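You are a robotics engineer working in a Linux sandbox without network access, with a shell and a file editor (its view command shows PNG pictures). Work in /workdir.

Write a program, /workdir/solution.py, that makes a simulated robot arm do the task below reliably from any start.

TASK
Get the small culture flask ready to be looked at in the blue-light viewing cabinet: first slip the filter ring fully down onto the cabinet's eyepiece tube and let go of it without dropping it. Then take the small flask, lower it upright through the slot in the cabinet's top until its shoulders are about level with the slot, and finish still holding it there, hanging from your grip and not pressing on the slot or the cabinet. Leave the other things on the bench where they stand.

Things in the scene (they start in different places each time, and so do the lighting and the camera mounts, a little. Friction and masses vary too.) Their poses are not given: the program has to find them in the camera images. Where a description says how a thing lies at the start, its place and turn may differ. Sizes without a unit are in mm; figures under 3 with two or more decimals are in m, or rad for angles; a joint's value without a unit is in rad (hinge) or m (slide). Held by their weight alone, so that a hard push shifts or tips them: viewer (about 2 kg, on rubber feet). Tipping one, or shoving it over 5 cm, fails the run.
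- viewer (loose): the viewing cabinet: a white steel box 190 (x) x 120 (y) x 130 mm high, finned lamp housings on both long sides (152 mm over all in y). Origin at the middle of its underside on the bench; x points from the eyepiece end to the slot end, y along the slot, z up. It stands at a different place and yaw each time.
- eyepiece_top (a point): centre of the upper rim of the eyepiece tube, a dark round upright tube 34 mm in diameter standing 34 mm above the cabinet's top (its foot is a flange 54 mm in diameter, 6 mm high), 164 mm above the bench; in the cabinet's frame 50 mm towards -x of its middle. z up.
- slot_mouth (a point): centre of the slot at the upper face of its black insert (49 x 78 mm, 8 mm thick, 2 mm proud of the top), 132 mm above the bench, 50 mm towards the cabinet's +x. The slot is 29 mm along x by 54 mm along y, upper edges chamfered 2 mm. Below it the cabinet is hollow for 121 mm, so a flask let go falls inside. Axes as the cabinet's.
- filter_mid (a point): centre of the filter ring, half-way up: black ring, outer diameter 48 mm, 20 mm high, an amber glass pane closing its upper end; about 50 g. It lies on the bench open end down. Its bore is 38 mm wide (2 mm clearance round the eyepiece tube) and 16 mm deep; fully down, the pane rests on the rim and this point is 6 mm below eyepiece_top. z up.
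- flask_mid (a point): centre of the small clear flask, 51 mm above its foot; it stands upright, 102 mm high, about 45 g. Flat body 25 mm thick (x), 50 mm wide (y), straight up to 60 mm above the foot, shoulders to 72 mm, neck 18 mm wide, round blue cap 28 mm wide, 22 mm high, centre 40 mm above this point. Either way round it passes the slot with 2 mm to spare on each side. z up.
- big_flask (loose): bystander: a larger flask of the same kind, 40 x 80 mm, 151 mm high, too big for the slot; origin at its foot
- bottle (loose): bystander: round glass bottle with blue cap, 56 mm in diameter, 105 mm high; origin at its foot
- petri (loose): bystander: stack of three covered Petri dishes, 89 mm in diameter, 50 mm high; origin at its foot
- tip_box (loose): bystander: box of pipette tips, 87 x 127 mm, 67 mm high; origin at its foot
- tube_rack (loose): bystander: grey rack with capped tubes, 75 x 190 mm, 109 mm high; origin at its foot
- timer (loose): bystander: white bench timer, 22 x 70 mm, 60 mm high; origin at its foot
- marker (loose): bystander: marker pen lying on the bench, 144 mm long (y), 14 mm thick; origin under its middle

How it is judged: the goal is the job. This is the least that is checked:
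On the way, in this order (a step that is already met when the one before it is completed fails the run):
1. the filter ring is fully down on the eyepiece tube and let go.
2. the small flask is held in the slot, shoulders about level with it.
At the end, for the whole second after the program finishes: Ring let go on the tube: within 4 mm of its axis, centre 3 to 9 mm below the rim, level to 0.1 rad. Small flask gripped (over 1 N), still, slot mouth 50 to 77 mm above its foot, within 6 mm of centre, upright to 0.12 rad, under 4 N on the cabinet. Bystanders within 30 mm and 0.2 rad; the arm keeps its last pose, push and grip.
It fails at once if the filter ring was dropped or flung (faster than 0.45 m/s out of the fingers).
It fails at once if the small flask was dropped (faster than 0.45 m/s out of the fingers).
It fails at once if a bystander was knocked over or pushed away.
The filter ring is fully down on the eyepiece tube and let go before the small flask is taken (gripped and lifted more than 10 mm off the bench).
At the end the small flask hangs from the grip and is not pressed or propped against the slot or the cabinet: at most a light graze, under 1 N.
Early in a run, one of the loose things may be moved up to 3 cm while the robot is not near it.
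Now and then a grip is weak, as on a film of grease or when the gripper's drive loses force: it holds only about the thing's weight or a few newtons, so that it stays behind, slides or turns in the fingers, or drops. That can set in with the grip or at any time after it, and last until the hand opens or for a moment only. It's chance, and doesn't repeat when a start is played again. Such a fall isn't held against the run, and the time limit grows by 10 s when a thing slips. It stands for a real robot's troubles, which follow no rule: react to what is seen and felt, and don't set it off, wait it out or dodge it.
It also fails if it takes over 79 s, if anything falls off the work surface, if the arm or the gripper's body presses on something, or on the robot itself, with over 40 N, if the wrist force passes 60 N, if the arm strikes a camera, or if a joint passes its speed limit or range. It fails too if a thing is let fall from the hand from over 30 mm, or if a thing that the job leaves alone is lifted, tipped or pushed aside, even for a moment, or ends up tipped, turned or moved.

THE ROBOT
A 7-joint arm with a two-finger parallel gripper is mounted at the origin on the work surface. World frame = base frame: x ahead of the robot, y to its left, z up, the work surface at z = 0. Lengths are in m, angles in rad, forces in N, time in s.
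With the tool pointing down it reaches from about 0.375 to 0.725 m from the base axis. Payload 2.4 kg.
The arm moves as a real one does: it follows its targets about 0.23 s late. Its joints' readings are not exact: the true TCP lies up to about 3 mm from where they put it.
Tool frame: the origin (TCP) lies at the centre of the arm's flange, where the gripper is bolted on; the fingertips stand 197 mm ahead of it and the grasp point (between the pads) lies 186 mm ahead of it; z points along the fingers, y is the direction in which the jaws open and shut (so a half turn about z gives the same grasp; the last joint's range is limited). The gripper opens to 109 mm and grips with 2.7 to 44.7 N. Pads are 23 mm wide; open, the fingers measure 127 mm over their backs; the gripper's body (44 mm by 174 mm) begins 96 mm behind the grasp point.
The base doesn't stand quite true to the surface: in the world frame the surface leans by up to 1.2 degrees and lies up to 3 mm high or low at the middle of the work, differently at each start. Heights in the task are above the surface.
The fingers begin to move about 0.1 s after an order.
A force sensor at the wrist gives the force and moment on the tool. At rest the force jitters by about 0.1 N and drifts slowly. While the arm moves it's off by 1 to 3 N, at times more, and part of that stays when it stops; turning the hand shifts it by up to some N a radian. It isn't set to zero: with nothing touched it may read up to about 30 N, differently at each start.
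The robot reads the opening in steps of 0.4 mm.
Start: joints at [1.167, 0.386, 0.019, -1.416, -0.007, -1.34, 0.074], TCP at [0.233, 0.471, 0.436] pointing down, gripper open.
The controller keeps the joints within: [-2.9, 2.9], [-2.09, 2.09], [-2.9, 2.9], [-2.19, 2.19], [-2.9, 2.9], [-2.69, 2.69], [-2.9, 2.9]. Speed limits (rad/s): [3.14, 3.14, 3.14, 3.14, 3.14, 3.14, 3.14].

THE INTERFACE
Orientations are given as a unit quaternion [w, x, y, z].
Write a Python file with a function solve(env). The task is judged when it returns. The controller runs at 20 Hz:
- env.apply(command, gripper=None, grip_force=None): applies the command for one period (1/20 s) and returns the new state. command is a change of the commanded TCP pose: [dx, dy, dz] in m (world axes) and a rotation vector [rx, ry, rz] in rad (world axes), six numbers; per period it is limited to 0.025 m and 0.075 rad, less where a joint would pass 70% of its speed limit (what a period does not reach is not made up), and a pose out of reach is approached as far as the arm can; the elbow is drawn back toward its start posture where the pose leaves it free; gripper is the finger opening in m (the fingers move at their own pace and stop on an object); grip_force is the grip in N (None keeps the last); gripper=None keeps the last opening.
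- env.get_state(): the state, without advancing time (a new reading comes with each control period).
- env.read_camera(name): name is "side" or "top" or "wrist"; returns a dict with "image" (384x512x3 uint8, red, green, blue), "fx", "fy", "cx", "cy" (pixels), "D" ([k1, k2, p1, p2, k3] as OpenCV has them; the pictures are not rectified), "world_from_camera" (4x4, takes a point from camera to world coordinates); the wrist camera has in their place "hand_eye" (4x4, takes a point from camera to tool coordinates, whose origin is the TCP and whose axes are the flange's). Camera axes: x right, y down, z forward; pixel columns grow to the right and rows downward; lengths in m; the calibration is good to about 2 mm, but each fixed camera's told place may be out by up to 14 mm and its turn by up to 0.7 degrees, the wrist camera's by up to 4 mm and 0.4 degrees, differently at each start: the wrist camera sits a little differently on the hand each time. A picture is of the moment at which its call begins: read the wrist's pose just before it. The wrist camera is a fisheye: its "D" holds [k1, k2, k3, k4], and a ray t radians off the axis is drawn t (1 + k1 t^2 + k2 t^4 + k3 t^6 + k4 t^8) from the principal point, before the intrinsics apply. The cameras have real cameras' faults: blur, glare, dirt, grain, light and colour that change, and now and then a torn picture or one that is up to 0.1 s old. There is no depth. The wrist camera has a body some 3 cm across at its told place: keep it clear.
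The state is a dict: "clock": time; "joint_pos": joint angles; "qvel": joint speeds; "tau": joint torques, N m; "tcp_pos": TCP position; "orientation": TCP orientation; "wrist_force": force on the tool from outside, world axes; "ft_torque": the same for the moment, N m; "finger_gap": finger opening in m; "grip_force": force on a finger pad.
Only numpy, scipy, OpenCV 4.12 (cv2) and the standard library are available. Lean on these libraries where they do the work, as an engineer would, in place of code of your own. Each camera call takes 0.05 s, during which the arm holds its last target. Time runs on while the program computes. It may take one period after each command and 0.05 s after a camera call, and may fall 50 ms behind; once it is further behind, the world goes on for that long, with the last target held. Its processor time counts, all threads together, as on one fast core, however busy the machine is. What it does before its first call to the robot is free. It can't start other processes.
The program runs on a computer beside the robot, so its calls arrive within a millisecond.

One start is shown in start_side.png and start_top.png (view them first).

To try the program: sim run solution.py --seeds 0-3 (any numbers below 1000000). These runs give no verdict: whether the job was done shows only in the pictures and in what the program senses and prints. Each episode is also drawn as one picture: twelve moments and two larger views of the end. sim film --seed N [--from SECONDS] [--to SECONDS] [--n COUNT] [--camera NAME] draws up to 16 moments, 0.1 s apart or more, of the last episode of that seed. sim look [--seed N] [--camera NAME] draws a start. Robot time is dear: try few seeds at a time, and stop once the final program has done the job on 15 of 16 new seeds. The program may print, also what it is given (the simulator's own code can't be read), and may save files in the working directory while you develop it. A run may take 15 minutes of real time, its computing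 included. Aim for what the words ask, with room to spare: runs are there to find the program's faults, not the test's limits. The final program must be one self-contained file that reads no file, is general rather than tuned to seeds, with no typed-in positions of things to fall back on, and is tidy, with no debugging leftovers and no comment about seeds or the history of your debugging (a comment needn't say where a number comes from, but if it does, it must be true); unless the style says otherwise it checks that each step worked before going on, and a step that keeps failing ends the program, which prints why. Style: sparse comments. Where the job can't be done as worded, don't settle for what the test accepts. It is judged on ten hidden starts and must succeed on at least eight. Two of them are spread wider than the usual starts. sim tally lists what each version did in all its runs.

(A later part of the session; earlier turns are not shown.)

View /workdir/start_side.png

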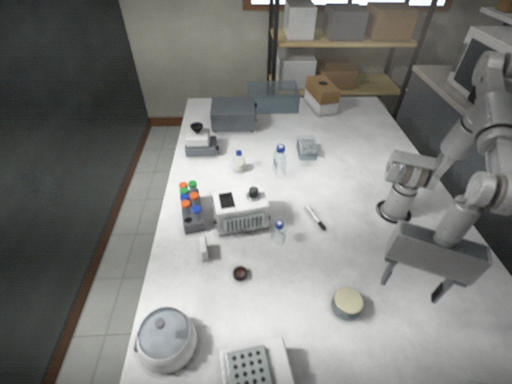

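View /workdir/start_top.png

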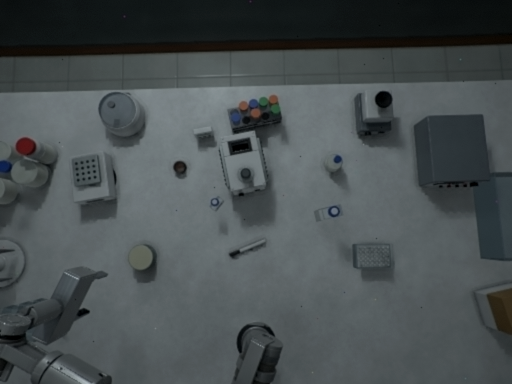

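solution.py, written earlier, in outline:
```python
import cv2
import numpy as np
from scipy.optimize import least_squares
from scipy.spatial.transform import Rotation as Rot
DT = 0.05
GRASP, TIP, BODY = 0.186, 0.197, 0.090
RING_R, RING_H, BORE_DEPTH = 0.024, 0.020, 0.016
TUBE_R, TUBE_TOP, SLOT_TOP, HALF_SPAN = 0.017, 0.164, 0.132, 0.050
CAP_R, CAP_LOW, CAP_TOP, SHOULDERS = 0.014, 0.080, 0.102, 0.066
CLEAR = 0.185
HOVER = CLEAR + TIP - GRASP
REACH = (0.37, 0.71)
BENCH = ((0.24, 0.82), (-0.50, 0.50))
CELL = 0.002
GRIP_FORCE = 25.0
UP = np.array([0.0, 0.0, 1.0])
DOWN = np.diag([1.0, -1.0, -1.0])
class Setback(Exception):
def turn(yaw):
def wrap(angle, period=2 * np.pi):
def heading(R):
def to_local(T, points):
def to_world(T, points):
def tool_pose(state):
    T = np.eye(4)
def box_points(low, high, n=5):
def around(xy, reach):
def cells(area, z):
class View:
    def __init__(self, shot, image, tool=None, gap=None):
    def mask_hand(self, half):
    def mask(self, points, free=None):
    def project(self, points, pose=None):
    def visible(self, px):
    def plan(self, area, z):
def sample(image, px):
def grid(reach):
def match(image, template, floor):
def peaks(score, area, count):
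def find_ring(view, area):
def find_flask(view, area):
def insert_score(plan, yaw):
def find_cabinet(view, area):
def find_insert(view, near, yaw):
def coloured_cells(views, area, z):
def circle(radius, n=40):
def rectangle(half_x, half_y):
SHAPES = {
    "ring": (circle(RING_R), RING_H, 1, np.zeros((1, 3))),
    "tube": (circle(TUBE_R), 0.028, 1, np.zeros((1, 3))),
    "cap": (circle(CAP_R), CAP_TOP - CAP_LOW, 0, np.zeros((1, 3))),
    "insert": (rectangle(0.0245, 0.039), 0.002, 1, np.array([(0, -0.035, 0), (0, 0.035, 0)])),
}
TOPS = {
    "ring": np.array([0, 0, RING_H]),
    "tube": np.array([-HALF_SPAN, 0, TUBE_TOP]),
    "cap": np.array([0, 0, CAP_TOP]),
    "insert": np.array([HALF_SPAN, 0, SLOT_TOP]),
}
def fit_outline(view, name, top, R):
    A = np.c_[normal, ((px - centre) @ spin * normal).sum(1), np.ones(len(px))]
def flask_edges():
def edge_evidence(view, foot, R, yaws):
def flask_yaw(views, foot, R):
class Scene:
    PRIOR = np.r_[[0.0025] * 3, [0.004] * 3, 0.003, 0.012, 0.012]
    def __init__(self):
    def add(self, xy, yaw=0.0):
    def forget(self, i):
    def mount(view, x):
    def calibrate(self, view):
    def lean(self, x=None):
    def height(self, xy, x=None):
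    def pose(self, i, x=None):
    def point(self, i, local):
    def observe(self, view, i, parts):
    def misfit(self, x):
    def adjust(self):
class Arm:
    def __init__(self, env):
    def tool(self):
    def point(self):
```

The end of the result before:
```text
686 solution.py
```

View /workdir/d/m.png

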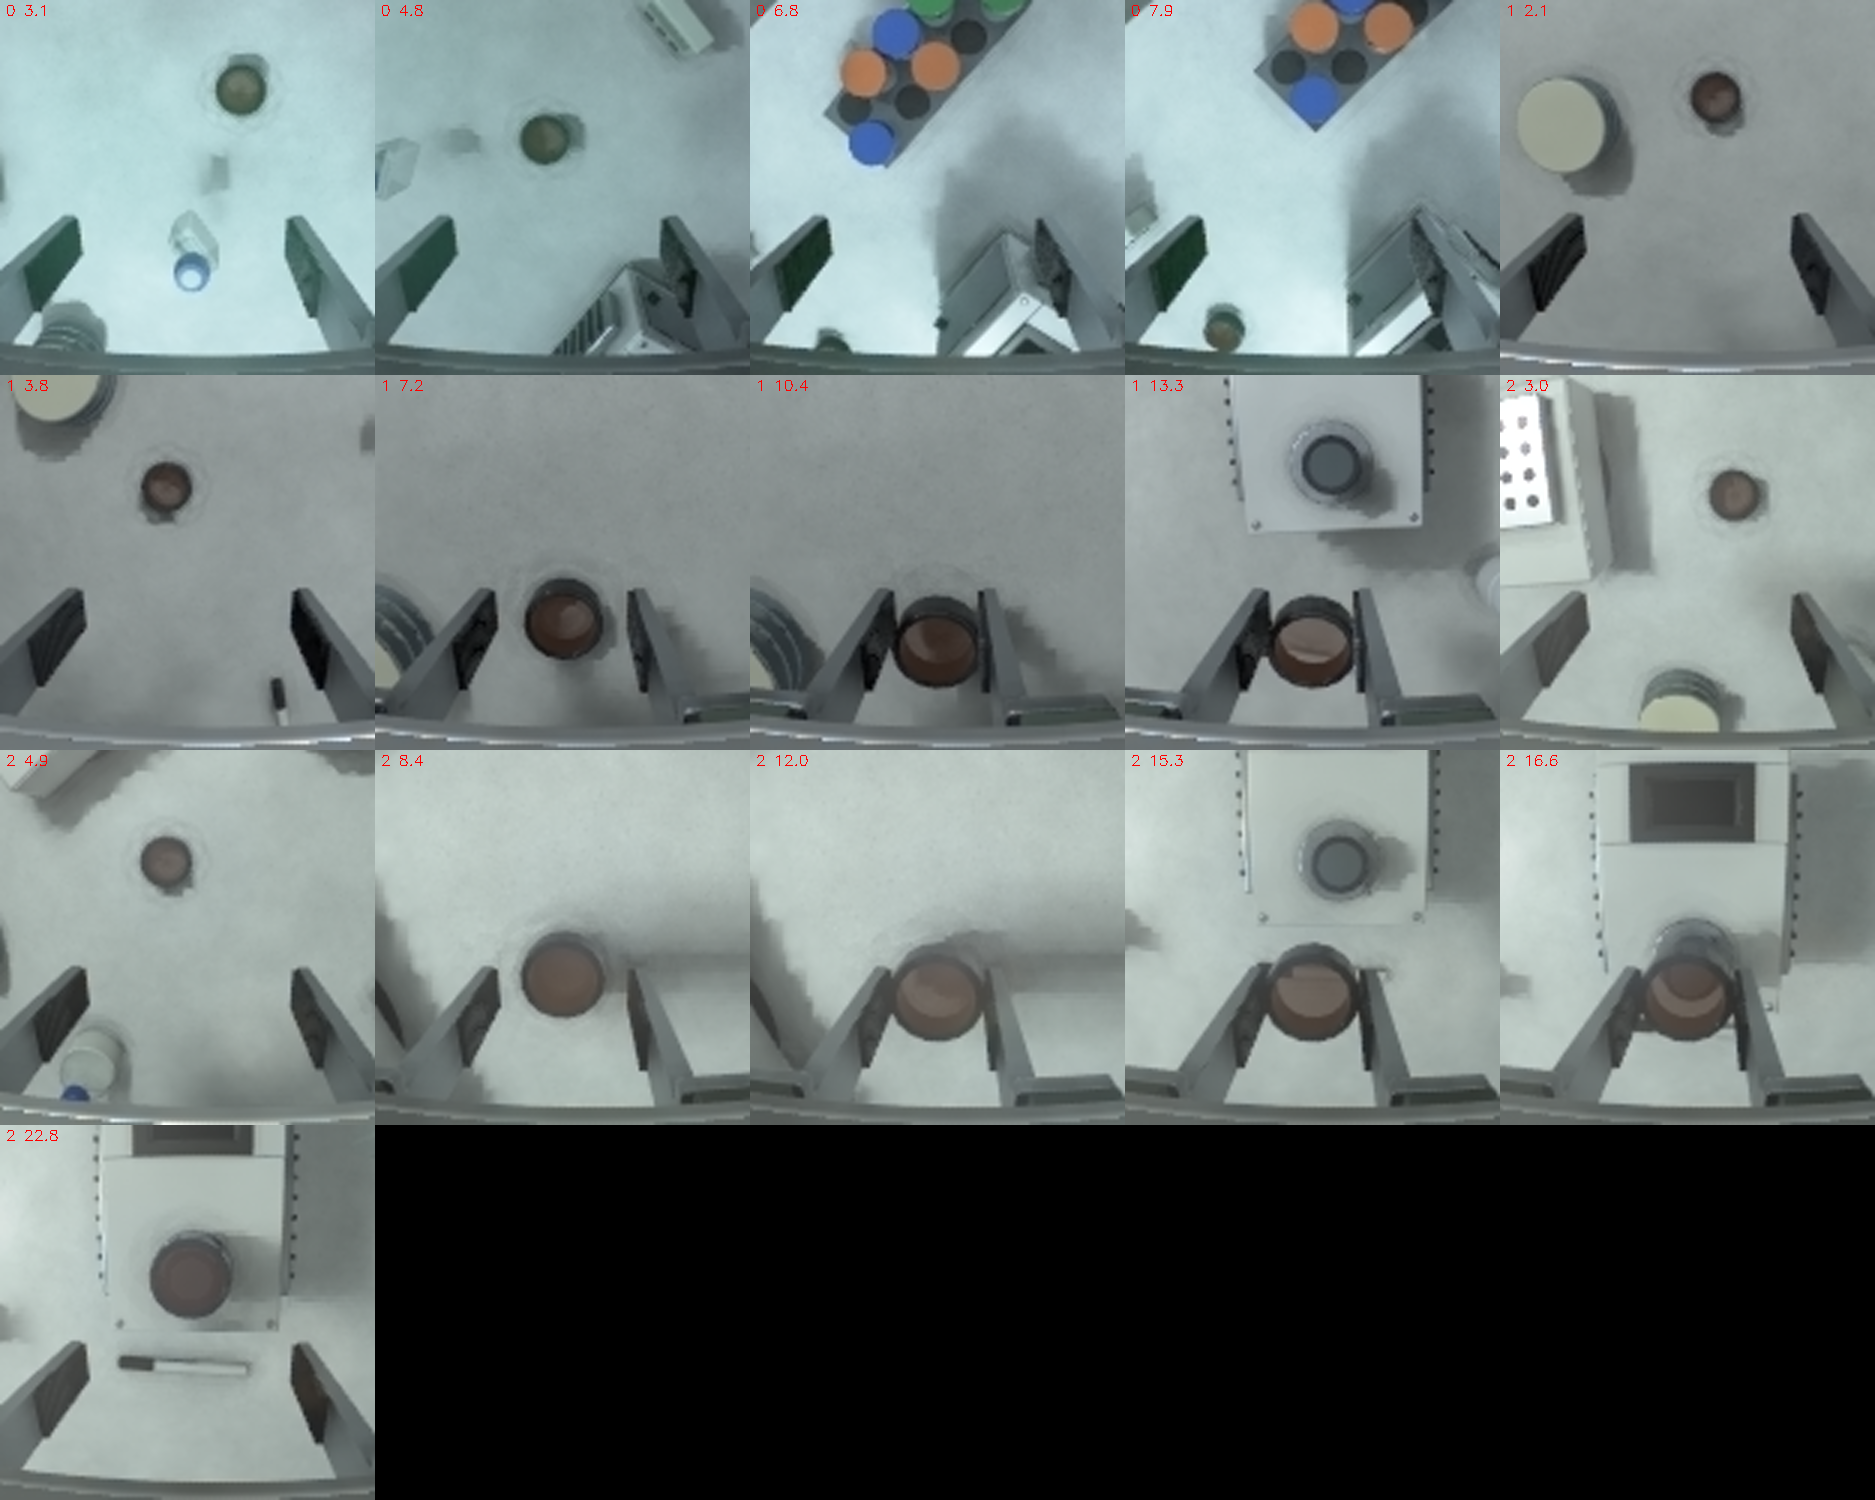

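```bash
cd /workdir; cat > t3.py <<'E'
from solution import *
import pickle
np.set_printoptions(precision=2,suppress=True,linewidth=200)
for k in (0,1,2):
    sh,log,dbg=pickle.load(open(f'd/r{k}.pkl','rb'))
    g=find_ring(View(sh[0],sh[0]['image']),BENCH)[0]; print(k,g[0],g[1]*1e3)
    for c in sh[1:4]:
        v=View(c,c['image'],tool_pose(c['s']),c['s']['finger_gap']); s,xy=find_ring(v,around(g[1],.07))[0]
        print(c['s']['clock'],s,xy*1e3,fit_outline(v,'ring',np.r_[xy,.02],np.eye(3)),v.project(np.r_[xy,.02]))
p=None
for s,c,k in log:
    if 47.2<s['clock']<60: 
        T=tool_pose(s); print('%.2f'%s['clock'],c[:3]*1e3,to_world(T,.23*UP)*1e3,s['wrist_force'],s['ft_torque']*100,s['qvel'][:3]*10)
E
python3 t3.py
```

```text
0 0.9231137633323669 [604. 244.]
3.1 0.8536163568496704 [618. 230.] [[264.91 159.55]] [264.9 159.7]
4.8 0.8193772435188293 [610. 208.] [[241.02 176.37]] [241.76 176.07]
6.85 0.16573074460029602 [618. 196.] None [211.75 246.47]
1 0.8325885534286499 [344. 272.]
2.1417 0.9007139205932617 [346. 286.] [[256.51 162.28]] [256.17 162.27]
3.8417 0.8935141563415527 [348. 286.] [[239.73 167.32]] [240.06 166.88]
7.1917 0.9010931253433228 [330. 284.] [[247.31 213.16]] [247.28 212.55]
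2 0.8788301944732666 [614. 394.]
3.025 0.8916121125221252 [600. 386.] [[262.79 169.88]] [263.29 169.62]
4.875 0.8568189144134521 [602. 386.] [[239.78 167.14]] [239.92 167.31]
8.375 0.8274698257446289 [598. 390.] [[246.93 206.43]] [246.51 206.32]
47.24 [-0.01  0.02 -1.5 ] [524.07 -80.35 173.25] [ -1.39  -2.87 -10.53] [15.65 -6.49 -0.08] [-0.02  0.27  0.05]
47.29 [-0.01  0.02 -1.5 ] [524.03 -80.32 171.53] [ -0.99  -2.88 -10.59] [15.95 -6.35 -0.2 ] [-0.03  0.27  0.04]
47.34 [-0.01  0.02 -1.5 ] [524.02 -80.32 169.86] [ -1.17  -3.42 -10.62] [16.28 -6.34 -0.19] [-0.02  0.25  0.03]
47.39 [-0.    0.02 -1.5 ] [524.   -80.29 168.22] [ -1.21  -3.   -10.5 ] [15.83 -6.24 -0.01] [-0.02  0.23  0.04]
47.44 [ 0.    0.02 -1.5 ] [523.98 -80.28 166.61] [ -1.49  -3.03 -10.19] [16.13 -6.19 -0.01] [-0.02  0.23  0.03]
47.49 [ 0.    0.02 -1.5 ] [523.97 -80.26 165.03] [ -1.49  -2.85 -10.06] [15.85 -6.04 -0.47] [-0.02  0.22  0.03]
47.54 [ 0.01  0.02 -1.5 ] [523.96 -80.25 163.47] [ -1.33  -3.   -10.34] [16.19 -5.78  0.1 ] [-0.03  0.22  0.03]
47.59 [ 0.01  0.02 -1.5 ] [523.95 -80.23 161.93] [-1.56 -3.31 -9.99] [16.04 -6.15 -0.06] [-0.    0.21  0.01]
47.64 [ 0.01  0.02 -1.5 ] [523.95 -80.21 160.4 ] [ -1.4   -2.83 -10.4 ] [15.56 -6.81  0.12] [-0.02  0.21  0.04]
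47.69 [ 0.01  0.02 -1.5 ] [523.96 -80.19 158.88] [ -1.06  -2.62 -10.06] [16.37 -5.63 -0.17] [-0.01  0.23  0.03]
47.74 [ 0.01  0.02 -1.5 ] [523.96 -80.17 157.37] [ -1.46  -3.29 -10.58] [16.43 -6.17 -0.56] [-0.01  0.23  0.02]
47.79 [ 0.01  0.02 -1.5 ] [523.96 -80.15 155.85] [ -1.52  -2.94 -10.48] [16.23 -6.74 -0.22] [-0.01  0.24  0.02]
47.84 [ 0.01  0.02 -1.5 ] [523.97 -80.13 154.35] [ -1.15  -3.03 -10.02] [15.85 -5.41 -0.13] [-0.01  0.21  0.03]
47.89 [ 0.01  0.02 -1.5 ] [523.98 -80.12 152.85] [ -0.96  -2.34 -10.2 ] [15.94 -6.16 -0.13] [-0.01  0.22  0.04]
47.94 [ 0.01  0.02 -1.5 ] [523.99 -80.09 151.35] [ -1.23  -3.   -10.56] [15.93 -5.71 -0.04] [-0.01  0.24  0.03]
47.99 [ 0.01  0.02 -1.5 ] [523.99 -80.08 149.84] [ -1.03  -3.12 -10.54] [16.04 -5.74  0.38] [-0.01  0.24  0.02]
48.04 [ 0.01  0.02 -1.5 ] [524.01 -80.05 148.35] [ -0.91  -3.05 -10.22] [15.91 -5.78 -0.23] [-0.01  0.23  0.02]
48.09 [ 0.01  0.02 -1.5 ] [524.01 -80.03 146.85] [ -0.84  -3.2  -10.24] [15.7  -6.35 -0.02] [0.   0.24 0.02]
48.14 [ 0.01  0.02 -1.5 ] [524.02 -80.02 145.35] [ -0.75  -3.27 -10.53] [15.71 -6.02 -0.15] [-0.01  0.24  0.02]
48.19 [ 0.01  0.02 -1.5 ] [524.03 -79.98 143.84] [ -1.09  -3.01 -10.56] [15.38 -6.02 -0.15] [0.   0.24 0.01]
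48.24 [ 0.01  0.02 -1.5 ] [524.04 -79.97 142.34] [ -1.33  -3.05 -10.61] [16.47 -6.12  0.78] [0.01 0.24 0.01]
48.29 [ 0.01  0.02 -1.5 ] [524.04 -79.94 140.85] [ -1.02  -2.47 -10.34] [16.03 -6.03 -0.45] [0.01 0.26 0.02]
48.34 [ 0.01  0.02 -1.5 ] [524.05 -79.93 139.34] [ -0.89  -2.73 -10.25] [16.11 -6.13 -0.23] [-0.    0.26  0.01]
48.39 [ 0.    0.02 -1.5 ] [524.06 -79.91 137.85] [ -0.9   -2.74 -10.29] [16.04 -5.51  0.24] [-0.    0.25  0.02]
48.44 [ 0.    0.02 -1.5 ] [524.06 -79.89 136.34] [ -1.24  -2.64 -10.44] [16.13 -6.13 -0.1 ] [0.   0.25 0.01]
48.49 [ 0.    0.02 -1.5 ] [524.07 -79.86 134.85] [-1.03 -2.83 -9.96] [15.87 -5.99 -0.26] [0.   0.26 0.01]
48.54 [ 0.    0.02 -1.5 ] [524.08 -79.85 133.35] [ -1.1   -3.08 -10.36] [15.58 -6.35  0.15] [0.01 0.26 0.  ]
48.59 [ 0.    0.02 -1.5 ] [524.08 -79.82 131.84] [ -0.67  -2.94 -10.84] [16.54 -6.26  0.4 ] [ 0.01  0.27 -0.  ]
48.64 [ 0.    0.02 -1.5 ] [524.08 -79.8  130.35] [ -1.31  -2.43 -10.61] [16.4  -5.9  -0.07] [-0.    0.26  0.01]
48.69 [ 0.    0.02 -1.5 ] [524.09 -79.8  128.85] [ -0.98  -1.85 -10.75] [16.68 -6.25  0.17] [-0.01  0.26 -0.  ]
48.74 [ 0.    0.02 -1.5 ] [524.09 -79.78 127.35] [ -1.34  -2.43 -10.98] [16.25 -5.93  0.04] [0.01 0.26 0.02]
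48.79 [ 0.    0.02 -1.5 ] [524.09 -79.77 125.85] [ -1.1   -2.58 -10.78] [15.77 -6.35 -0.08] [ 0.01  0.26 -0.  ]
48.84 [ 0.    0.02 -1.5 ] [524.09 -79.76 124.35] [ -1.41  -2.53 -10.47] [15.97 -6.09 -0.17] [0.   0.27 0.  ]
48.89 [ 0.    0.02 -1.5 ] [524.1  -79.75 122.84] [ -1.05  -2.7  -10.62] [16.23 -6.67 -0.26] [-0.01  0.27  0.01]
48.94 [ 0.    0.02 -1.5 ] [524.09 -79.74 121.35] [ -0.97  -2.26 -10.34] [16.23 -5.89 -0.18] [-0.    0.27  0.01]
48.99 [ 0.    0.03 -1.5 ] [524.09 -79.75 119.85] [ -1.35  -2.33 -10.34] [15.99 -6.01 -0.48] [-0.    0.28  0.01]
49.04 [ 0.    0.03 -1.5 ] [524.1  -79.73 118.35] [ -1.23  -2.51 -10.41] [16.13 -6.52 -0.06] [-0.    0.29  0.01]
49.09 [ 0.    0.02 -0.54] [524.1  -79.73 116.85] [ -1.57  -2.69 -10.05] [16.18 -6.6  -0.57] [-0.01  0.28 -0.  ]
49.14 [0.   0.01 0.  ] [524.07 -79.73 115.4 ] [ -1.1   -2.44 -10.5 ] [16.09 -5.93 -0.7 ] [0.01 0.26 0.  ]
49.19 [0.   0.01 0.  ] [524.04 -79.7  114.17] [ -1.16  -2.6  -10.32] [16.59 -6.43  0.28] [0.   0.2  0.01]
49.24 [0.01 0.01 0.  ] [524.04 -79.68 113.25] [ -1.24  -2.92 -10.45] [15.62 -5.98 -0.7 ] [-0.    0.15  0.01]
49.29 [0.01 0.01 0.  ] [524.05 -79.65 112.61] [ -0.98  -2.75 -10.59] [16.05 -5.73 -0.15] [-0.    0.11  0.01]
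49.34 [0.01 0.01 0.  ] [524.08 -79.6  112.18] [ -1.13  -2.58 -10.6 ] [16.56 -6.25 -0.31] [-0.    0.06  0.01]
49.39 [0. 0. 0.] [524.11 -79.56 111.9 ] [ -1.15  -2.9  -10.45] [15.7  -6.12 -0.09] [0.   0.04 0.02]
49.44 [0. 0. 0.] [524.14 -79.51 111.71] [ -0.94  -2.9  -10.63] [16.33 -6.03 -0.37] [-0.01  0.03  0.03]
49.49 [0. 0. 0.] [524.15 -79.45 111.59] [ -0.96  -3.02 -10.65] [16.62 -6.23 -0.1 ] [0.   0.01 0.02]
49.54 [0. 0. 0.] [524.17 -79.42 111.5 ] [ -0.74  -3.04 -10.39] [16.5  -6.09  0.14] [-0.    0.01  0.02]
49.59 [0. 0. 0.] [524.17 -79.42 111.44] [ -0.92  -2.84 -10.43] [15.87 -6.21 -0.39] [-0.    0.01  0.01]
49.64 [0. 0. 0.] [524.19 -79.37 111.41] [ -0.82  -2.96 -10.41] [16.32 -5.95  0.06] [-0.01 -0.    0.02]
49.69 [0. 0. 0.] [524.19 -79.33 111.38] [ -1.06  -2.68 -10.49] [16.12 -5.68 -0.06] [0.01 0.   0.03]
49.74 [0. 0. 0.] [524.19 -79.29 111.36] [ -1.15  -2.69 -10.41] [16.43 -6.04 -0.08] [ 0.   -0.02  0.01]
49.79 [0. 0. 0.] [524.19 -79.25 111.34] [ -1.04  -2.77 -10.55] [16.2  -5.56 -0.57] [-0.02  0.    0.04]
49.84 [0. 0. 0.] [524.19 -79.27 111.33] [ -1.06  -2.8  -10.3 ] [16.4  -6.56 -0.22] [-0.02  0.    0.03]
49.89 [0. 0. 0.] [524.18 -79.32 111.33] [ -0.77  -2.93 -10.74] [16.16 -6.22 -0.04] [-0.01 -0.01  0.02]
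49.94 [0. 0. 0.] [524.16 -79.38 111.32] [ -1.16  -2.8  -10.49] [15.99 -6.02  0.21] [-0.02 -0.01  0.01]
50.14 [-0.   -0.    0.12] [524.13 -79.45 111.29] [ -0.93  -2.9  -10.67] [15.99 -5.68 -0.22] [-0.01  0.01 -0.  ]
50.19 [-0.   -0.01  0.52] [524.14 -79.45 111.28] [ -1.13  -2.93 -10.51] [16.42 -5.95 -0.4 ] [0.01 0.01 0.01]
50.24 [-0.   -0.02  1.14] [524.14 -79.46 111.28] [ -0.88  -2.93 -10.36] [16.29 -6.61  0.2 ] [-0.01 -0.    0.01]
50.29 [-0.   -0.02  1.76] [524.14 -79.47 111.28] [ -1.07  -2.8  -10.4 ] [16.12 -5.86  0.25] [-0.01  0.01  0.02]
50.34 [-0.   -0.03  2.16] [523.77 -79.43 111.27] [ -0.95  -3.07 -10.04] [16.36 -6.63 -0.42] [-0.02 -0.    0.03]
50.39 [-0.01 -0.03  2.29] [522.94 -79.36 111.27] [-1.1  -2.89 -9.89] [15.42 -7.28  0.1 ] [-0.02  0.01  0.03]
50.44 [-0.01 -0.03  2.29] [522.05 -79.28 111.59] [ -0.66  -2.86 -10.62] [16.29 -5.06  0.11] [-0.03 -0.04  0.05]
50.49 [-0.   -0.03  2.16] [521.78 -79.26 112.76] [ -1.19  -2.37 -11.25] [16.59 -5.56 -0.33] [-0.04 -0.27  0.05]
50.54 [-0.   -0.02  1.76] [522.22 -79.35 114.74] [ -1.14  -2.66 -10.68] [15.87 -5.74 -0.16] [-0.05 -0.41  0.04]
50.59 [-0.   -0.02  1.14] [523.09 -79.49 117.05] [ -0.59  -2.63 -10.37] [16.01 -6.08 -0.1 ] [-0.04 -0.47  0.03]
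50.64 [-0.   -0.01  0.52] [523.54 -79.54 119.38] [ -0.89  -3.32 -10.42] [16.98 -6.64 -0.2 ] [-0.04 -0.45  0.06]
50.69 [-0.   -0.    0.12] [523.71 -79.59 121.43] [ -0.95  -2.95 -10.74] [16.16 -5.86 -0.58] [-0.03 -0.39  0.05]
50.74 [0. 0. 0.] [523.86 -79.63 123.14] [ -0.92  -2.91 -10.93] [17.19 -6.02 -0.04] [-0.03 -0.32  0.05]
50.79 [0. 0. 0.] [523.95 -79.64 124.42] [ -0.84  -2.68 -10.48] [15.59 -5.61 -0.57] [-0.03 -0.23  0.04]
50.84 [0. 0. 0.] [523.99 -79.65 125.32] [ -0.96  -2.7  -10.79] [16.2  -5.66  0.62] [-0.02 -0.16  0.03]
50.89 [0. 0. 0.] [524.01 -79.64 125.95] [ -0.9   -2.64 -10.67] [15.91 -6.32 -0.01] [-0.02 -0.11  0.03]
50.94 [0. 0. 0.] [524.02 -79.64 126.37] [ -1.2   -2.67 -10.54] [16.06 -5.97 -0.14] [-0.02 -0.07  0.03]
50.99 [0. 0. 0.] [524.02 -79.65 126.65] [ -1.02  -2.66 -10.36] [15.71 -6.2  -0.27] [-0.02 -0.05  0.01]
51.04 [0. 0. 0.] [524.03 -79.65 126.85] [ -0.91  -2.65 -10.29] [15.62 -6.21 -0.32] [-0.02 -0.03  0.01]
51.09 [ 0.01 -0.02  0.07] [524.04 -79.65 126.98] [ -1.17  -2.43 -10.59] [16.44 -6.05 -0.2 ] [-0.01 -0.02  0.02]
51.14 [ 0.01 -0.02  0.05] [524.05 -79.65 127.07] [ -1.09  -2.74 -10.36] [16.5  -5.94  0.11] [-0.01 -0.    0.01]
51.19 [ 0.01 -0.01  0.04] [524.06 -79.65 127.16] [ -1.31  -2.53 -10.6 ] [15.8  -6.29 -0.46] [-0.02 -0.01  0.  ]
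51.24 [ 0.   -0.01  0.03] [524.08 -79.66 127.23] [ -1.24  -2.63 -10.78] [15.84 -6.13 -0.67] [-0.02 -0.02  0.01]
51.29 [ 0.   -0.01  0.02] [524.1  -79.68 127.31] [ -1.14  -2.7  -10.49] [16.18 -5.91 -0.63] [-0.02 -0.    0.01]
51.34 [0. 0. 0.] [524.1  -79.7  127.35] [ -1.01  -2.68 -10.59] [16.58 -6.4   0.21] [-0.01  0.    0.02]
51.39 [0. 0. 0.] [524.12 -79.71 127.41] [ -1.06  -2.56 -10.56] [15.74 -6.58 -0.22] [-0.02 -0.    0.01]
51.44 [0. 0. 0.] [524.12 -79.73 127.44] [ -1.12  -2.69 -10.52] [16.67 -6.2  -0.63] [ 0.   -0.01  0.02]
51.49 [0. 0. 0.] [524.13 -79.72 127.45] [ -1.15  -2.62 -10.29] [16.13 -6.42 -0.06] [-0.02 -0.02  0.02]
51.54 [ 0.19 -0.05 -0.  ] [524.13 -79.73 127.48] [ -0.94  -2.66 -10.5 ] [16.09 -6.26  0.24] [-0.02 -0.01  0.01]
51.59 [ 0.19 -0.05 -0.  ] [524.14 -79.74 127.49] [ -1.06  -2.55 -10.44] [16.25 -5.85 -0.12] [-0.01  0.01  0.02]
51.64 [ 0.19 -0.05 -0.  ] [524.2  -79.75 127.54] [ -1.47  -2.73 -10.43] [16.19 -6.02 -0.2 ] [-0.02 -0.    0.03]
51.69 [ 0.19 -0.05 -0.  ] [524.32 -79.77 127.64] [ -1.06  -2.85 -10.5 ] [16.01 -6.22 -0.27] [-0.03 -0.01  0.02]
51.74 [ 0.19 -0.05 -0.  ] [524.47 -79.81 127.76] [ -1.23  -2.5  -10.52] [16.36 -6.14 -0.67] [-0.03 -0.01  0.02]
51.79 [ 0.19 -0.05 -0.  ] [524.63 -79.85 127.89] [ -1.2   -2.5  -10.82] [16.78 -6.33 -0.5 ] [-0.03 -0.01  0.03]
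51.84 [ 0.19 -0.05 -0.  ] [524.82 -79.89 128.06] [ -1.09  -2.56 -10.77] [15.63 -6.72  0.35] [-0.02 -0.02  0.03]
51.89 [ 0.19 -0.05 -0.  ] [525.03 -79.93 128.23] [ -1.21  -2.51 -10.49] [15.92 -6.52 -0.05] [-0.04 -0.01  0.03]
51.94 [ 0.19 -0.05 -0.  ] [525.25 -79.99 128.41] [ -1.22  -2.8  -10.55] [16.45 -6.11 -0.18] [-0.02  0.    0.03]
51.99 [ 0.19 -0.05 -0.  ] [525.33 -80.02 128.58] [ -1.03  -2.73 -10.47] [17.05 -6.07 -0.57] [-0.03  0.01  0.04]
52.04 [ 0.19 -0.05 -0.  ] [525.32 -80.04 128.76] [ -0.92  -2.83 -10.44] [16.26 -4.94 -0.11] [-0.04  0.    0.03]
52.09 [ 0.19 -0.05 -0.  ] [525.3  -80.09 128.93] [ -0.81  -2.51 -10.33] [16.32 -5.49 -0.43] [-0.03  0.04  0.03]
52.14 [ 0.19 -0.05 -0.  ] [525.3  -80.12 128.87] [ -0.83  -2.74 -10.32] [16.52 -4.8   0.1 ] [-0.03  0.13  0.03]
52.19 [ 0.19 -0.05 -0.  ] [525.3  -80.15 128.68] [ -0.8   -2.48 -10.41] [16.32 -4.71 -0.54] [-0.03  0.15  0.03]
52.24 [ 0.19 -0.05 -0.  ] [525.32 -80.17 128.46] [ -1.13  -2.49 -10.41] [16.63 -0.92  0.44] [-0.05  0.17  0.03]
52.29 [ 0.19 -0.05 -0.  ] [525.43 -80.18 128.21] [ -1.57  -2.36 -10.61] [19.04  7.08 -1.63] [-0.03  0.14  0.04]
52.34 [ 0.19 -0.05 -0.  ] [525.52 -80.19 127.96] [ -2.11  -2.66 -10.23] [21.3  16.66 -1.96] [-0.02  0.14  0.04]
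52.39 [ 0.19 -0.05 -0.  ] [525.61 -80.2  127.75] [ -2.45  -2.35 -10.24] [23.41 26.18 -2.56] [-0.02  0.11  0.03]
52.44 [ 0.19 -0.05 -0.  ] [525.72 -80.22 127.59] [ -2.93  -2.19 -10.18] [26.03 36.93 -3.82] [-0.03  0.11  0.03]
52.49 [ 0.19 -0.05 -0.  ] [525.82 -80.25 127.45] [-3.41 -2.35 -9.8 ] [28.64 47.82 -3.79] [-0.03  0.12  0.04]
52.54 [-0.1   0.03  0.  ] [525.93 -80.27 127.34] [-3.79 -2.23 -9.87] [32.11 61.19 -4.22] [-0.03  0.09  0.02]
52.59 [-0.44  0.11  0.  ] [526.02 -80.3  127.25] [-4.5  -1.9  -9.53] [33.91 71.6  -5.51] [-0.02  0.07  0.03]
52.64 [-0.87  0.22  0.  ] [526.09 -80.3  127.2 ] [-4.53 -1.88 -9.41] [35.66 78.02 -5.15] [-0.02  0.02  0.01]
52.69 [-1.05  0.26  0.  ] [526.09 -80.31 127.2 ] [-4.54 -2.16 -9.73] [36.24 77.78 -5.25] [-0.  0.  0.]
52.74 [-0.87  0.22  0.  ] [526.13 -80.33 127.2 ] [-5.05 -1.79 -9.74] [38.18 84.57 -6.23] [-0.   -0.01 -0.01]
52.79 [-0.44  0.11  0.  ] [526.25 -80.34 127.19] [-5.44 -1.96 -9.18] [39.1  98.72 -6.  ] [-0.   -0.01 -0.  ]
52.84 [-0.1   0.03  0.  ] [526.27 -80.33 126.95] [-5.56 -2.07 -9.2 ] [39.17 96.85 -6.24] [-0.01  0.02  0.01]
52.89 [0. 0. 0.] [526.13 -80.3  126.52] [-4.83 -1.89 -9.36] [37.98 81.77 -5.39] [-0.01 -0.13  0.01]
52.94 [0. 0. 0.] [526.02 -80.29 126.48] [ -3.95  -2.13 -10.23] [36.6  66.4  -5.71] [ 0.   -0.18 -0.  ]
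52.99 [0. 0. 0.] [525.93 -80.28 126.48] [ -3.25  -2.21 -10.91] [34.8  50.69 -4.08] [ 0.   -0.18  0.01]
53.04 [0. 0. 0.] [525.81 -80.31 126.63] [ -2.88  -2.59 -11.28] [31.45 40.41 -3.65] [-0.   -0.17 -0.01]
53.09 [0. 0. 0.] [525.72 -80.33 126.88] [ -2.38  -2.52 -10.94] [28.22 32.4  -3.4 ] [ 0.   -0.17 -0.01]
53.14 [0. 0. 0.] [525.63 -80.34 127.1 ] [ -2.49  -2.24 -10.74] [25.32 25.53 -2.95] [ 0.01 -0.14  0.  ]
53.19 [0. 0. 0.] [525.57 -80.3  127.31] [ -2.07  -2.62 -10.57] [21.59 19.68 -2.33] [ 0.04 -0.11 -0.  ]
53.24 [0. 0. 0.] [525.51 -80.2  127.47] [ -1.8   -2.78 -10.72] [19.21 14.06 -1.84] [ 0.04 -0.09 -0.  ]
53.29 [0. 0. 0.] [525.47 -80.13 127.59] [ -1.8   -2.74 -10.8 ] [18.62  9.08 -1.36] [ 0.04 -0.06 -0.02]
53.34 [0. 0. 0.] [525.43 -80.09 127.67] [ -1.84  -2.67 -10.62] [18.58  4.18 -1.45] [ 0.04 -0.04 -0.03]
53.39 [-0.19  0.05  0.  ] [525.39 -80.06 127.71] [ -1.42  -2.66 -10.49] [17.53  1.55 -0.92] [ 0.03 -0.04 -0.02]
53.44 [-0.19  0.05  0.  ] [525.34 -80.04 127.75] [ -1.22  -2.62 -10.72] [16.37 -3.17 -0.31] [ 0.03 -0.04 -0.02]
53.49 [-0.19  0.05  0.  ] [525.27 -79.99 127.76] [ -1.06  -2.83 -10.7 ] [16.53 -6.55 -0.32] [ 0.03 -0.04 -0.01]
53.54 [-0.19  0.05  0.  ] [525.16 -79.95 127.75] [ -1.05  -2.56 -10.9 ] [16.6  -5.98 -0.15] [ 0.04 -0.05 -0.02]
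53.59 [-0.19  0.05  0.  ] [525.02 -79.89 127.72] [ -1.19  -2.85 -10.6 ] [15.86 -6.12 -0.5 ] [ 0.01 -0.06 -0.01]
53.64 [-0.19  0.05  0.  ] [524.82 -79.86 127.69] [ -1.22  -2.45 -10.58] [16.43 -6.22 -0.79] [ 0.02 -0.06 -0.01]
53.69 [-0.19  0.05  0.  ] [524.58 -79.82 127.65] [ -1.02  -2.48 -10.33] [16.02 -6.34 -0.67] [ 0.03 -0.07 -0.01]
53.74 [-0.19  0.05  0.  ] [524.3  -79.76 127.63] [ -0.78  -2.71 -10.41] [15.72 -5.96 -0.54] [ 0.02 -0.06 -0.02]
53.79 [-0.19  0.05  0.  ] [523.97 -79.73 127.62] [ -0.81  -2.56 -10.89] [16.56 -6.16  0.53] [ 0.03 -0.07 -0.01]
53.84 [-0.19  0.05  0.  ] [523.63 -79.69 127.6 ] [ -0.86  -2.56 -10.58] [15.8  -6.27  0.14] [ 0.02 -0.08 -0.02]
53.89 [-0.19  0.05  0.  ] [523.32 -79.65 127.59] [ -0.82  -2.79 -10.61] [16.39 -6.05  0.37] [ 0.01 -0.07 -0.02]
53.94 [-0.19  0.05  0.  ] [523.03 -79.61 127.58] [ -1.27  -2.91 -10.57] [16.37 -5.99 -0.15] [ 0.01 -0.07 -0.02]
53.99 [-0.19  0.05  0.  ] [522.77 -79.5  127.56] [ -1.12  -2.91 -10.34] [16.18 -6.26 -0.15] [ 0.02 -0.07 -0.01]
54.04 [-0.19  0.05  0.  ] [522.53 -79.41 127.55] [ -0.95  -2.93 -10.22] [15.68 -6.13 -0.13] [ 0.02 -0.08 -0.02]
54.09 [-0.19  0.05  0.  ] [522.32 -79.34 127.55] [ -1.02  -2.92 -10.42] [15.86 -6.03 -0.31] [ 0.03 -0.08 -0.02]
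54.14 [-0.19  0.05  0.  ] [522.13 -79.28 127.54] [ -1.23  -2.83 -10.26] [15.87 -5.79  0.52] [ 0.01 -0.08 -0.02]
54.19 [-0.19  0.05  0.  ] [521.98 -79.22 127.53] [ -1.31  -2.77 -10.54] [15.96 -6.4  -0.53] [ 0.01 -0.07 -0.01]
54.24 [-0.19  0.05  0.  ] [521.86 -79.16 127.53] [ -1.09  -2.97 -10.54] [16.01 -6.18 -0.11] [ 0.02 -0.07 -0.01]
54.29 [-0.19  0.05  0.  ] [521.61 -79.11 127.54] [ -1.01  -2.96 -10.4 ] [ 15.06 -10.21  -1.29] [ 0.02 -0.08 -0.01]
54.34 [-0.19  0.05  0.  ] [521.5  -79.08 127.58] [ -0.56  -3.13 -10.59] [ 12.78 -18.72  -1.18] [-0.   -0.08 -0.02]
54.39 [-0.19  0.05  0.  ] [521.43 -79.06 127.61] [ -0.3   -3.12 -10.65] [ 11.41 -25.56  -1.79] [ 0.01 -0.07 -0.02]
54.44 [-0.19  0.05  0.  ] [521.35 -79.05 127.64] [  0.22  -3.3  -10.75] [  8.85 -32.67  -2.43] [ 0.03 -0.07 -0.03]
54.49 [ 0.11 -0.03 -0.  ] [521.27 -79.03 127.67] [  0.29  -3.3  -10.86] [  7.4  -40.8   -3.05] [ 0.01 -0.08 -0.02]
54.54 [ 0.49 -0.12 -0.  ] [521.19 -79.01 127.7 ] [  0.62  -3.28 -10.7 ] [  5.67 -47.64  -3.7 ] [ 0.01 -0.06 -0.01]
54.59 [ 0.95 -0.24 -0.  ] [521.14 -79.   127.74] [  0.83  -3.71 -10.89] [  3.35 -52.05  -3.53] [-0.   -0.02 -0.  ]
54.64 [ 1.16 -0.29 -0.  ] [521.14 -79.   127.73] [  1.01  -3.42 -10.83] [  4.07 -52.7   -3.65] [-0.   -0.01 -0.01]
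54.69 [ 0.95 -0.24 -0.  ] [521.14 -79.   127.73] [  1.05  -3.41 -10.74] [  3.56 -54.    -3.58] [ 0.01 -0.   -0.01]
54.74 [ 0.49 -0.12 -0.  ] [521.03 -78.97 127.78] [  1.09  -3.16 -11.25] [  2.69 -61.93  -5.25] [0.   0.04 0.  ]
54.79 [ 0.11 -0.03 -0.  ] [521.14 -79.   128.24] [  0.51  -3.32 -10.85] [  3.98 -47.57  -4.49] [-0.01  0.05  0.01]
54.84 [0. 0. 0.] [521.35 -79.   128.49] [ -0.25  -3.37 -10.35] [  7.73 -29.37  -2.47] [ 0.01  0.22 -0.  ]
54.89 [0. 0. 0.] [521.53 -79.01 128.44] [ -0.69  -3.07 -10.3 ] [ 11.67 -15.16  -0.89] [-0.    0.24 -0.01]
54.94 [0. 0. 0.] [521.75 -78.91 128.24] [ -1.09  -3.09 -10.44] [16.18 -5.4  -0.26] [-0.02  0.22  0.05]
54.99 [0. 0. 0.] [522.21 -78.9  128.04] [ -1.27  -2.93 -10.59] [16.1  -5.94 -0.11] [-0.05  0.18  0.06]
55.04 [0. 0. 0.] [522.69 -78.94 127.92] [ -0.98  -2.72 -10.72] [16.47 -6.17 -0.58] [-0.07  0.15  0.07]
55.09 [0. 0. 0.] [523.04 -78.98 127.8 ] [ -1.31  -3.05 -10.52] [16.07 -7.03  0.05] [-0.07  0.12  0.06]
55.14 [0. 0. 0.] [523.28 -79.07 127.7 ] [ -1.39  -3.12 -10.16] [16.02 -6.62 -0.3 ] [-0.06  0.1   0.05]
55.19 [-0.02  0.    0.  ] [523.47 -79.14 127.64] [ -1.06  -2.97 -10.37] [16.05 -6.38 -0.29] [-0.07  0.07  0.03]
55.24 [-0.06  0.02  0.  ] [523.59 -79.27 127.58] [ -1.31  -2.86 -10.22] [16.26 -6.69 -0.55] [-0.06  0.05  0.02]
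55.29 [-0.12  0.03  0.  ] [523.67 -79.39 127.55] [ -1.54  -2.84 -10.29] [16.   -6.06 -0.19] [-0.04  0.03  0.02]
55.34 [-0.15  0.04  0.  ] [523.71 -79.49 127.53] [ -1.26  -2.91 -10.14] [15.83 -6.05 -0.45] [-0.02  0.02  0.02]
55.39 [-0.12  0.03  0.  ] [523.69 -79.55 127.51] [ -1.27  -2.72 -10.32] [15.71 -5.53 -0.01] [-0.02 -0.    0.01]
55.44 [-0.06  0.02  0.  ] [523.69 -79.58 127.52] [ -1.21  -2.66 -10.36] [15.25 -6.15 -0.19] [-0.01  0.01  0.01]
55.49 [-0.02  0.    0.  ] [523.71 -79.61 127.52] [ -1.36  -2.67 -10.5 ] [15.92 -6.03 -0.72] [-0.   -0.01 -0.  ]
55.54 [0. 0. 0.] [523.81 -79.63 127.52] [ -1.25  -2.82 -10.32] [16.11 -6.68 -0.37] [-0.    0.    0.01]
55.59 [0. 0. 0.] [523.9  -79.64 127.52] [ -1.09  -2.73 -10.64] [15.42 -6.62  0.01] [-0.   -0.   -0.01]
55.64 [0. 0. 0.] [523.95 -79.65 127.52] [ -1.15  -2.89 -10.44] [15.89 -5.95 -0.14] [ 0.   -0.01  0.01]
55.69 [0. 0. 0.] [523.99 -79.66 127.52] [ -1.12  -2.62 -10.42] [16.43 -6.65  0.12] [-0.  0.  0.]
55.74 [0. 0. 0.] [524.02 -79.66 127.52] [ -1.33  -2.69 -10.46] [16.27 -6.19 -0.49] [ 0.   -0.01  0.01]
55.79 [0. 0. 0.] [524.06 -79.65 127.53] [ -1.24  -2.68 -10.43] [15.63 -6.27  0.03] [-0.01 -0.    0.01]
55.84 [0. 0. 0.] [524.07 -79.66 127.52] [ -0.98  -2.48 -10.18] [15.9  -5.99 -0.45] [ 0.01 -0.   -0.01]
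55.89 [0. 0. 0.] [524.1  -79.66 127.52] [ -1.11  -2.72 -10.23] [16.37 -6.19 -0.27] [-0.01 -0.    0.  ]
55.94 [0.05 0.19 0.  ] [524.1  -79.66 127.52] [ -1.19  -2.71 -10.34] [15.62 -6.15 -0.75] [-0. -0.  0.]
55.99 [0.05 0.19 0.  ] [524.11 -79.67 127.52] [ -1.27  -2.69 -10.32] [15.75 -6.41  0.12] [0.   0.   0.01]
56.04 [0.05 0.19 0.  ] [524.13 -79.65 127.53] [ -1.22  -2.72 -10.5 ] [15.49 -6.18 -0.28] [-0.01 -0.    0.01]
56.09 [0.05 0.19 0.  ] [524.13 -79.64 127.52] [ -1.09  -2.73 -10.42] [15.88 -5.88 -0.48] [-0.01 -0.01  0.01]
56.14 [0.05 0.19 0.  ] [524.13 -79.62 127.52] [ -1.19  -2.86 -10.35] [16.03 -6.68 -0.  ] [ 0.   -0.    0.02]
56.19 [0.05 0.19 0.  ] [524.14 -79.6  127.51] [ -1.13  -2.85 -10.37] [15.46 -6.09 -0.19] [-0.01  0.    0.  ]
56.24 [0.05 0.19 0.  ] [524.14 -79.59 127.51] [ -1.22  -2.67 -10.36] [16.15 -6.51 -0.26] [ 0.   -0.01  0.03]
56.29 [0.05 0.19 0.  ] [524.06 -79.55 127.45] [ -1.23  -2.75 -10.47] [16.37 -5.94 -0.04] [-0.    0.    0.02]
56.34 [0.05 0.19 0.  ] [523.97 -79.51 127.39] [ -1.14  -2.93 -10.41] [15.68 -5.74  0.32] [0. 0. 0.]
56.39 [0.05 0.19 0.  ] [523.93 -79.42 127.36] [ -1.06  -2.81 -10.46] [15.94 -6.22  0.06] [0.06 0.   0.01]
56.44 [0.05 0.19 0.  ] [523.93 -79.23 127.34] [ -1.27  -2.54 -10.6 ] [14.9  -5.91  0.31] [ 0.09 -0.    0.02]
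56.49 [0.05 0.19 0.  ] [523.97 -78.89 127.32] [ -0.94  -2.5  -10.79] [16.13 -6.65 -0.32] [ 0.12 -0.    0.04]
56.54 [0.05 0.19 0.  ] [524.03 -78.53 127.32] [ -1.1   -2.89 -10.53] [16.06 -6.35 -0.25] [ 0.12 -0.    0.02]
56.59 [0.05 0.19 0.  ] [524.05 -78.4  127.32] [ -1.35  -3.16 -10.33] [ 7.65 -4.14 -0.65] [ 0.09 -0.01 -0.02]
56.64 [0.05 0.19 0.  ] [524.04 -78.37 127.33] [ -1.01  -3.29 -10.5 ] [-1.35 -3.57 -1.1 ] [ 0.08 -0.   -0.01]
56.69 [0.05 0.19 0.  ] [524.04 -78.34 127.34] [ -1.09  -3.66 -10.69] [-6.65 -3.12 -0.51] [-0.03 -0.   -0.01]
56.74 [0.05 0.19 0.  ] [524.03 -78.36 127.33] [ -1.36  -3.33 -10.51] [ 3.89 -4.41 -0.29] [-0.05  0.    0.01]
56.79 [0.05 0.19 0.  ] [524.04 -78.37 127.34] [ -1.24  -3.53 -10.53] [ 5.42 -4.23 -0.42] [ 0.03  0.   -0.  ]
56.84 [0.05 0.19 0.  ] [524.01 -78.34 127.34] [ -0.9   -3.61 -10.53] [-3.91 -2.73 -0.42] [0.02 0.01 0.  ]
56.89 [0.05 0.19 0.  ] [524.01 -78.33 127.34] [ -1.    -3.51 -10.63] [-1.54 -3.16 -0.17] [-0.06  0.01  0.04]
56.94 [0.05 0.19 0.  ] [523.99 -78.35 127.32] [ -0.99  -3.34 -10.45] [ 5.16 -4.47 -0.93] [-0.06  0.    0.03]
56.99 [0.05 0.19 0.  ] [523.98 -78.34 127.32] [ -1.16  -3.5  -10.44] [ 3.21 -3.82  0.56] [ 0.09  0.01 -0.06]
57.04 [0.05 0.19 0.  ] [523.99 -78.29 127.36] [ -1.16  -4.1  -10.61] [-14.95  -2.6   -0.94] [0.16 0.   0.  ]
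57.09 [0.05 0.19 0.  ] [524.   -78.29 127.39] [ -1.35  -4.24 -10.43] [-15.25  -2.44  -1.44] [ 0.18 -0.   -0.  ]
57.14 [0.05 0.19 0.  ] [524.04 -78.31 127.42] [ -1.26  -4.17 -10.93] [-15.89  -2.37  -1.18] [0.17 0.01 0.  ]
57.19 [-0.03 -0.13 -0.  ] [524.03 -78.23 127.45] [ -1.23  -5.14 -11.16] [-38.14  -0.66  -2.61] [ 0.1   0.01 -0.03]
57.24 [-0.14 -0.55 -0.01] [523.99 -78.19 127.46] [ -1.4   -5.5  -10.96] [-48.28  -1.12  -2.37] [ 0.09 -0.01 -0.24]
57.29 [-0.27 -1.08 -0.01] [523.95 -78.18 127.47] [ -1.13  -5.29 -10.96] [-39.95  -1.15  -1.63] [ 0.04 -0.01 -0.17]
57.34 [-0.33 -1.32 -0.02] [523.91 -78.17 127.47] [ -1.1   -5.45 -10.69] [-43.22  -0.89  -1.34] [ 0.01  0.   -0.04]
57.39 [-0.27 -1.08 -0.01] [523.91 -78.17 127.47] [ -1.3   -5.18 -10.78] [-42.6   -0.92  -1.98] [-0.02  0.01 -0.1 ]
57.44 [-0.14 -0.55 -0.01] [523.93 -78.18 127.47] [ -1.33  -5.4  -11.12] [-43.26  -1.58  -2.3 ] [-0.05 -0.01 -0.01]
57.49 [-0.03 -0.13 -0.  ] [523.95 -78.18 127.46] [ -1.21  -5.05 -10.52] [-43.92  -1.39  -2.35] [-0.15 -0.01  0.07]
57.54 [0. 0. 0.] [523.96 -78.2  127.42] [ -1.51  -5.08 -10.53] [-38.39  -1.68  -2.51] [-0.18  0.    0.09]
57.59 [0. 0. 0.] [523.98 -78.22 127.4 ] [ -1.29  -4.9  -10.22] [-36.37  -1.78  -2.69] [-0.17 -0.01  0.14]
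57.64 [0. 0. 0.] [524.   -78.22 127.39] [ -1.53  -4.98 -10.35] [-37.95  -0.33  -2.44] [-0.15 -0.02  0.13]
57.69 [0. 0. 0.] [524.02 -78.23 127.4 ] [ -1.25  -5.02 -10.66] [-38.12  -0.51  -2.93] [-0.13 -0.02  0.11]
57.74 [0. 0. 0.] [524.03 -78.22 127.41] [ -1.41  -5.05 -11.14] [-39.6   -0.61  -2.8 ] [-0.11 -0.01  0.11]
57.79 [0. 0. 0.] [524.02 -78.22 127.42] [ -1.3   -5.05 -10.9 ] [-39.43  -0.1   -2.36] [-0.09 -0.01  0.08]
57.84 [0. 0. 0.] [524.   -78.23 127.42] [ -1.33  -4.74 -10.77] [-39.34  -1.07  -2.58] [-0.08 -0.02  0.07]
57.89 [0. 0. 0.] [524.01 -78.23 127.42] [ -1.41  -4.81 -10.72] [-39.47  -0.89  -2.82] [-0.07 -0.02  0.05]
57.94 [-0.05 -0.19 -0.  ] [524.01 -78.23 127.42] [ -1.2   -5.07 -10.76] [-39.    -0.95  -2.99] [-0.05 -0.01  0.04]
57.99 [-0.05 -0.19 -0.  ] [524.01 -78.23 127.4 ] [ -1.4   -5.02 -10.72] [-38.96  -1.69  -3.45] [-0.05 -0.01  0.04]
58.04 [-0.05 -0.19 -0.  ] [524.02 -78.23 127.41] [ -1.47  -5.13 -10.9 ] [-39.06  -1.05  -3.27] [-0.05 -0.01  0.04]
58.09 [-0.05 -0.19 -0.  ] [523.99 -78.24 127.4 ] [ -1.19  -4.63 -10.84] [-29.95  -3.21  -2.44] [-0.06 -0.   -0.07]
58.14 [-0.05 -0.19 -0.  ] [523.94 -78.27 127.43] [ -1.26  -3.95 -10.61] [-19.9   -4.04  -2.66] [-0.03 -0.02 -0.04]
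58.19 [-0.05 -0.19 -0.  ] [523.91 -78.29 127.44] [ -1.29  -3.79 -10.73] [-13.52  -4.64  -2.14] [-0.05 -0.02 -0.05]
58.24 [-0.05 -0.19 -0.  ] [523.85 -78.27 127.43] [ -1.15  -3.96 -10.54] [-14.25  -5.79  -1.97] [-0.07 -0.01 -0.09]
58.29 [-0.05 -0.19 -0.  ] [523.78 -78.24 127.42] [ -1.34  -4.03 -10.41] [-13.58  -5.72  -1.79] [-0.07 -0.   -0.07]
58.34 [-0.05 -0.19 -0.  ] [523.75 -78.23 127.41] [ -1.11  -4.29 -10.44] [-13.87  -6.61  -2.01] [-0.08  0.   -0.06]
58.39 [-0.05 -0.19 -0.  ] [523.66 -78.27 127.38] [ -1.27  -3.3  -10.33] [ 5.31 -6.08 -1.22] [-0.03 -0.01  0.  ]
58.44 [-0.05 -0.19 -0.  ] [523.61 -78.32 127.38] [ -1.03  -3.07 -10.48] [14.47 -6.1  -0.25] [ 0.08 -0.   -0.  ]
58.49 [-0.05 -0.19 -0.  ] [523.62 -78.31 127.39] [ -1.23  -3.38 -10.36] [ 8.17 -5.81 -0.5 ] [ 0.22 -0.   -0.05]
58.54 [0.02 0.06 0.  ] [523.63 -78.28 127.42] [ -1.01  -3.34 -10.2 ] [-1.43 -6.22 -1.45] [ 0.2   0.   -0.07]
58.59 [0.07 0.27 0.  ] [523.61 -78.29 127.44] [ -1.02  -3.44 -10.37] [-2.86 -6.53 -1.6 ] [ 0.07  0.   -0.05]
58.64 [0.13 0.52 0.01] [523.55 -78.4  127.41] [ -0.8   -2.43 -10.17] [17.25 -5.78 -0.24] [-0.14  0.01 -0.01]
58.69 [0.16 0.63 0.01] [523.49 -78.74 127.42] [ -1.01  -2.65 -10.23] [16.81 -5.88 -1.02] [-0.11  0.    0.01]
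58.74 [0.13 0.52 0.01] [523.45 -79.13 127.43] [ -1.41  -2.76 -10.67] [15.72 -5.5  -0.36] [-0.06 -0.   -0.  ]
58.79 [0.07 0.27 0.  ] [523.44 -79.37 127.44] [ -1.27  -2.67 -10.33] [15.86 -6.64 -0.23] [-0.01 -0.    0.01]
58.84 [0.02 0.06 0.  ] [523.45 -79.44 127.46] [ -1.1   -2.62 -10.46] [16.6  -6.74 -0.37] [-0. -0.  0.]
58.89 [0. 0. 0.] [523.44 -79.54 127.46] [ -1.12  -2.81 -10.42] [16.17 -6.45 -0.61] [ 0.   -0.01  0.  ]
58.94 [0. 0. 0.] [523.43 -79.61 127.46] [ -1.15  -2.76 -10.57] [16.35 -7.06 -0.64] [-0.01 -0.01  0.  ]
58.99 [0. 0. 0.] [523.43 -79.66 127.48] [ -1.07  -2.88 -10.52] [16.12 -6.5  -0.36] [-0.01  0.01  0.01]
59.04 [0. 0. 0.] [523.42 -79.7  127.48] [ -1.21  -2.9  -10.46] [16.46 -5.95 -0.84] [-0.01 -0.01 -0.01]
59.09 [0.01 0.04 0.  ] [523.43 -79.75 127.48] [ -0.97  -2.72 -10.56] [16.21 -5.87  0.06] [ 0.01 -0.01 -0.01]
59.14 [0.04 0.17 0.  ] [523.43 -79.77 127.49] [ -1.08  -2.76 -10.53] [16.46 -5.78 -0.29] [-0.01  0.01 -0.  ]
59.19 [0.08 0.33 0.  ] [523.42 -79.79 127.48] [ -1.02  -2.69 -10.55] [16.33 -6.44 -0.14] [0.   0.   0.02]
59.24 [0.1  0.4  0.01] [523.42 -79.81 127.48] [ -1.11  -2.7  -10.52] [16.14 -6.26 -0.43] [ 0.01 -0.    0.  ]
59.29 [0.08 0.33 0.  ] [523.42 -79.84 127.49] [ -1.22  -2.88 -10.35] [16.54 -6.35 -0.38] [-0.  0.  0.]
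59.34 [0.04 0.17 0.  ] [523.42 -79.86 127.49] [ -1.29  -2.46 -10.59] [16.54 -5.92 -0.69] [ 0. -0. -0.]
59.39 [0.01 0.04 0.  ] [523.42 -79.87 127.49] [ -1.21  -2.75 -10.47] [16.26 -5.82 -0.25] [ 0.    0.01 -0.02]
59.44 [0. 0. 0.] [523.43 -79.82 127.49] [ -1.13  -2.81 -10.63] [15.52 -5.71 -0.01] [ 0.07 -0.01  0.  ]
59.49 [0. 0. 0.] [523.46 -79.61 127.49] [ -1.11  -2.73 -10.43] [16.27 -6.38 -0.18] [0.08 0.01 0.01]
59.54 [0. 0. 0.] [523.5  -79.41 127.49] [ -1.22  -2.92 -10.36] [15.89 -6.3   0.22] [ 0.07 -0.01  0.01]
59.59 [0. 0. 0.] [523.51 -79.21 127.49] [ -1.1   -2.88 -10.37] [15.89 -6.01  0.43] [ 0.08  0.   -0.  ]
59.64 [0. 0. 0.] [523.56 -79.02 127.5 ] [ -1.07  -3.03 -10.25] [15.28 -5.76 -0.51] [ 0.08 -0.   -0.  ]
59.69 [0. 0. 0.] [523.53 -78.86 127.49] [ -1.09  -2.97 -10.48] [15.89 -5.68  0.52] [ 0.06  0.   -0.  ]
59.74 [0. 0. 0.] [523.53 -78.75 127.5 ] [ -1.29  -2.97 -10.63] [16.01 -6.03 -0.49] [ 0.04 -0.    0.  ]
59.79 [0. 0. 0.] [523.53 -78.68 127.5 ] [ -1.06  -2.82 -10.55] [15.82 -6.26 -0.03] [ 0.03 -0.    0.  ]
59.84 [0. 0. 0.] [523.53 -78.61 127.5 ] [ -1.08  -2.83 -10.39] [17.02 -6.3  -0.15] [0.02 0.01 0.  ]
59.89 [0. 0. 0.] [523.53 -78.63 127.5 ] [ -1.23  -3.05 -10.34] [15.24 -6.03 -0.08] [-0.01 -0.01  0.06]
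59.94 [0. 0. 0.] [523.6  -78.41 127.48] [ -1.08  -2.74 -10.36] [15.88 -5.19  0.1 ] [-0.    0.01  0.14]
59.99 [0. 0. 0.] [523.69 -78.38 127.49] [ -1.07  -3.47 -10.68] [ 5.76 -5.22 -0.91] [-0.01  0.    0.12]
```

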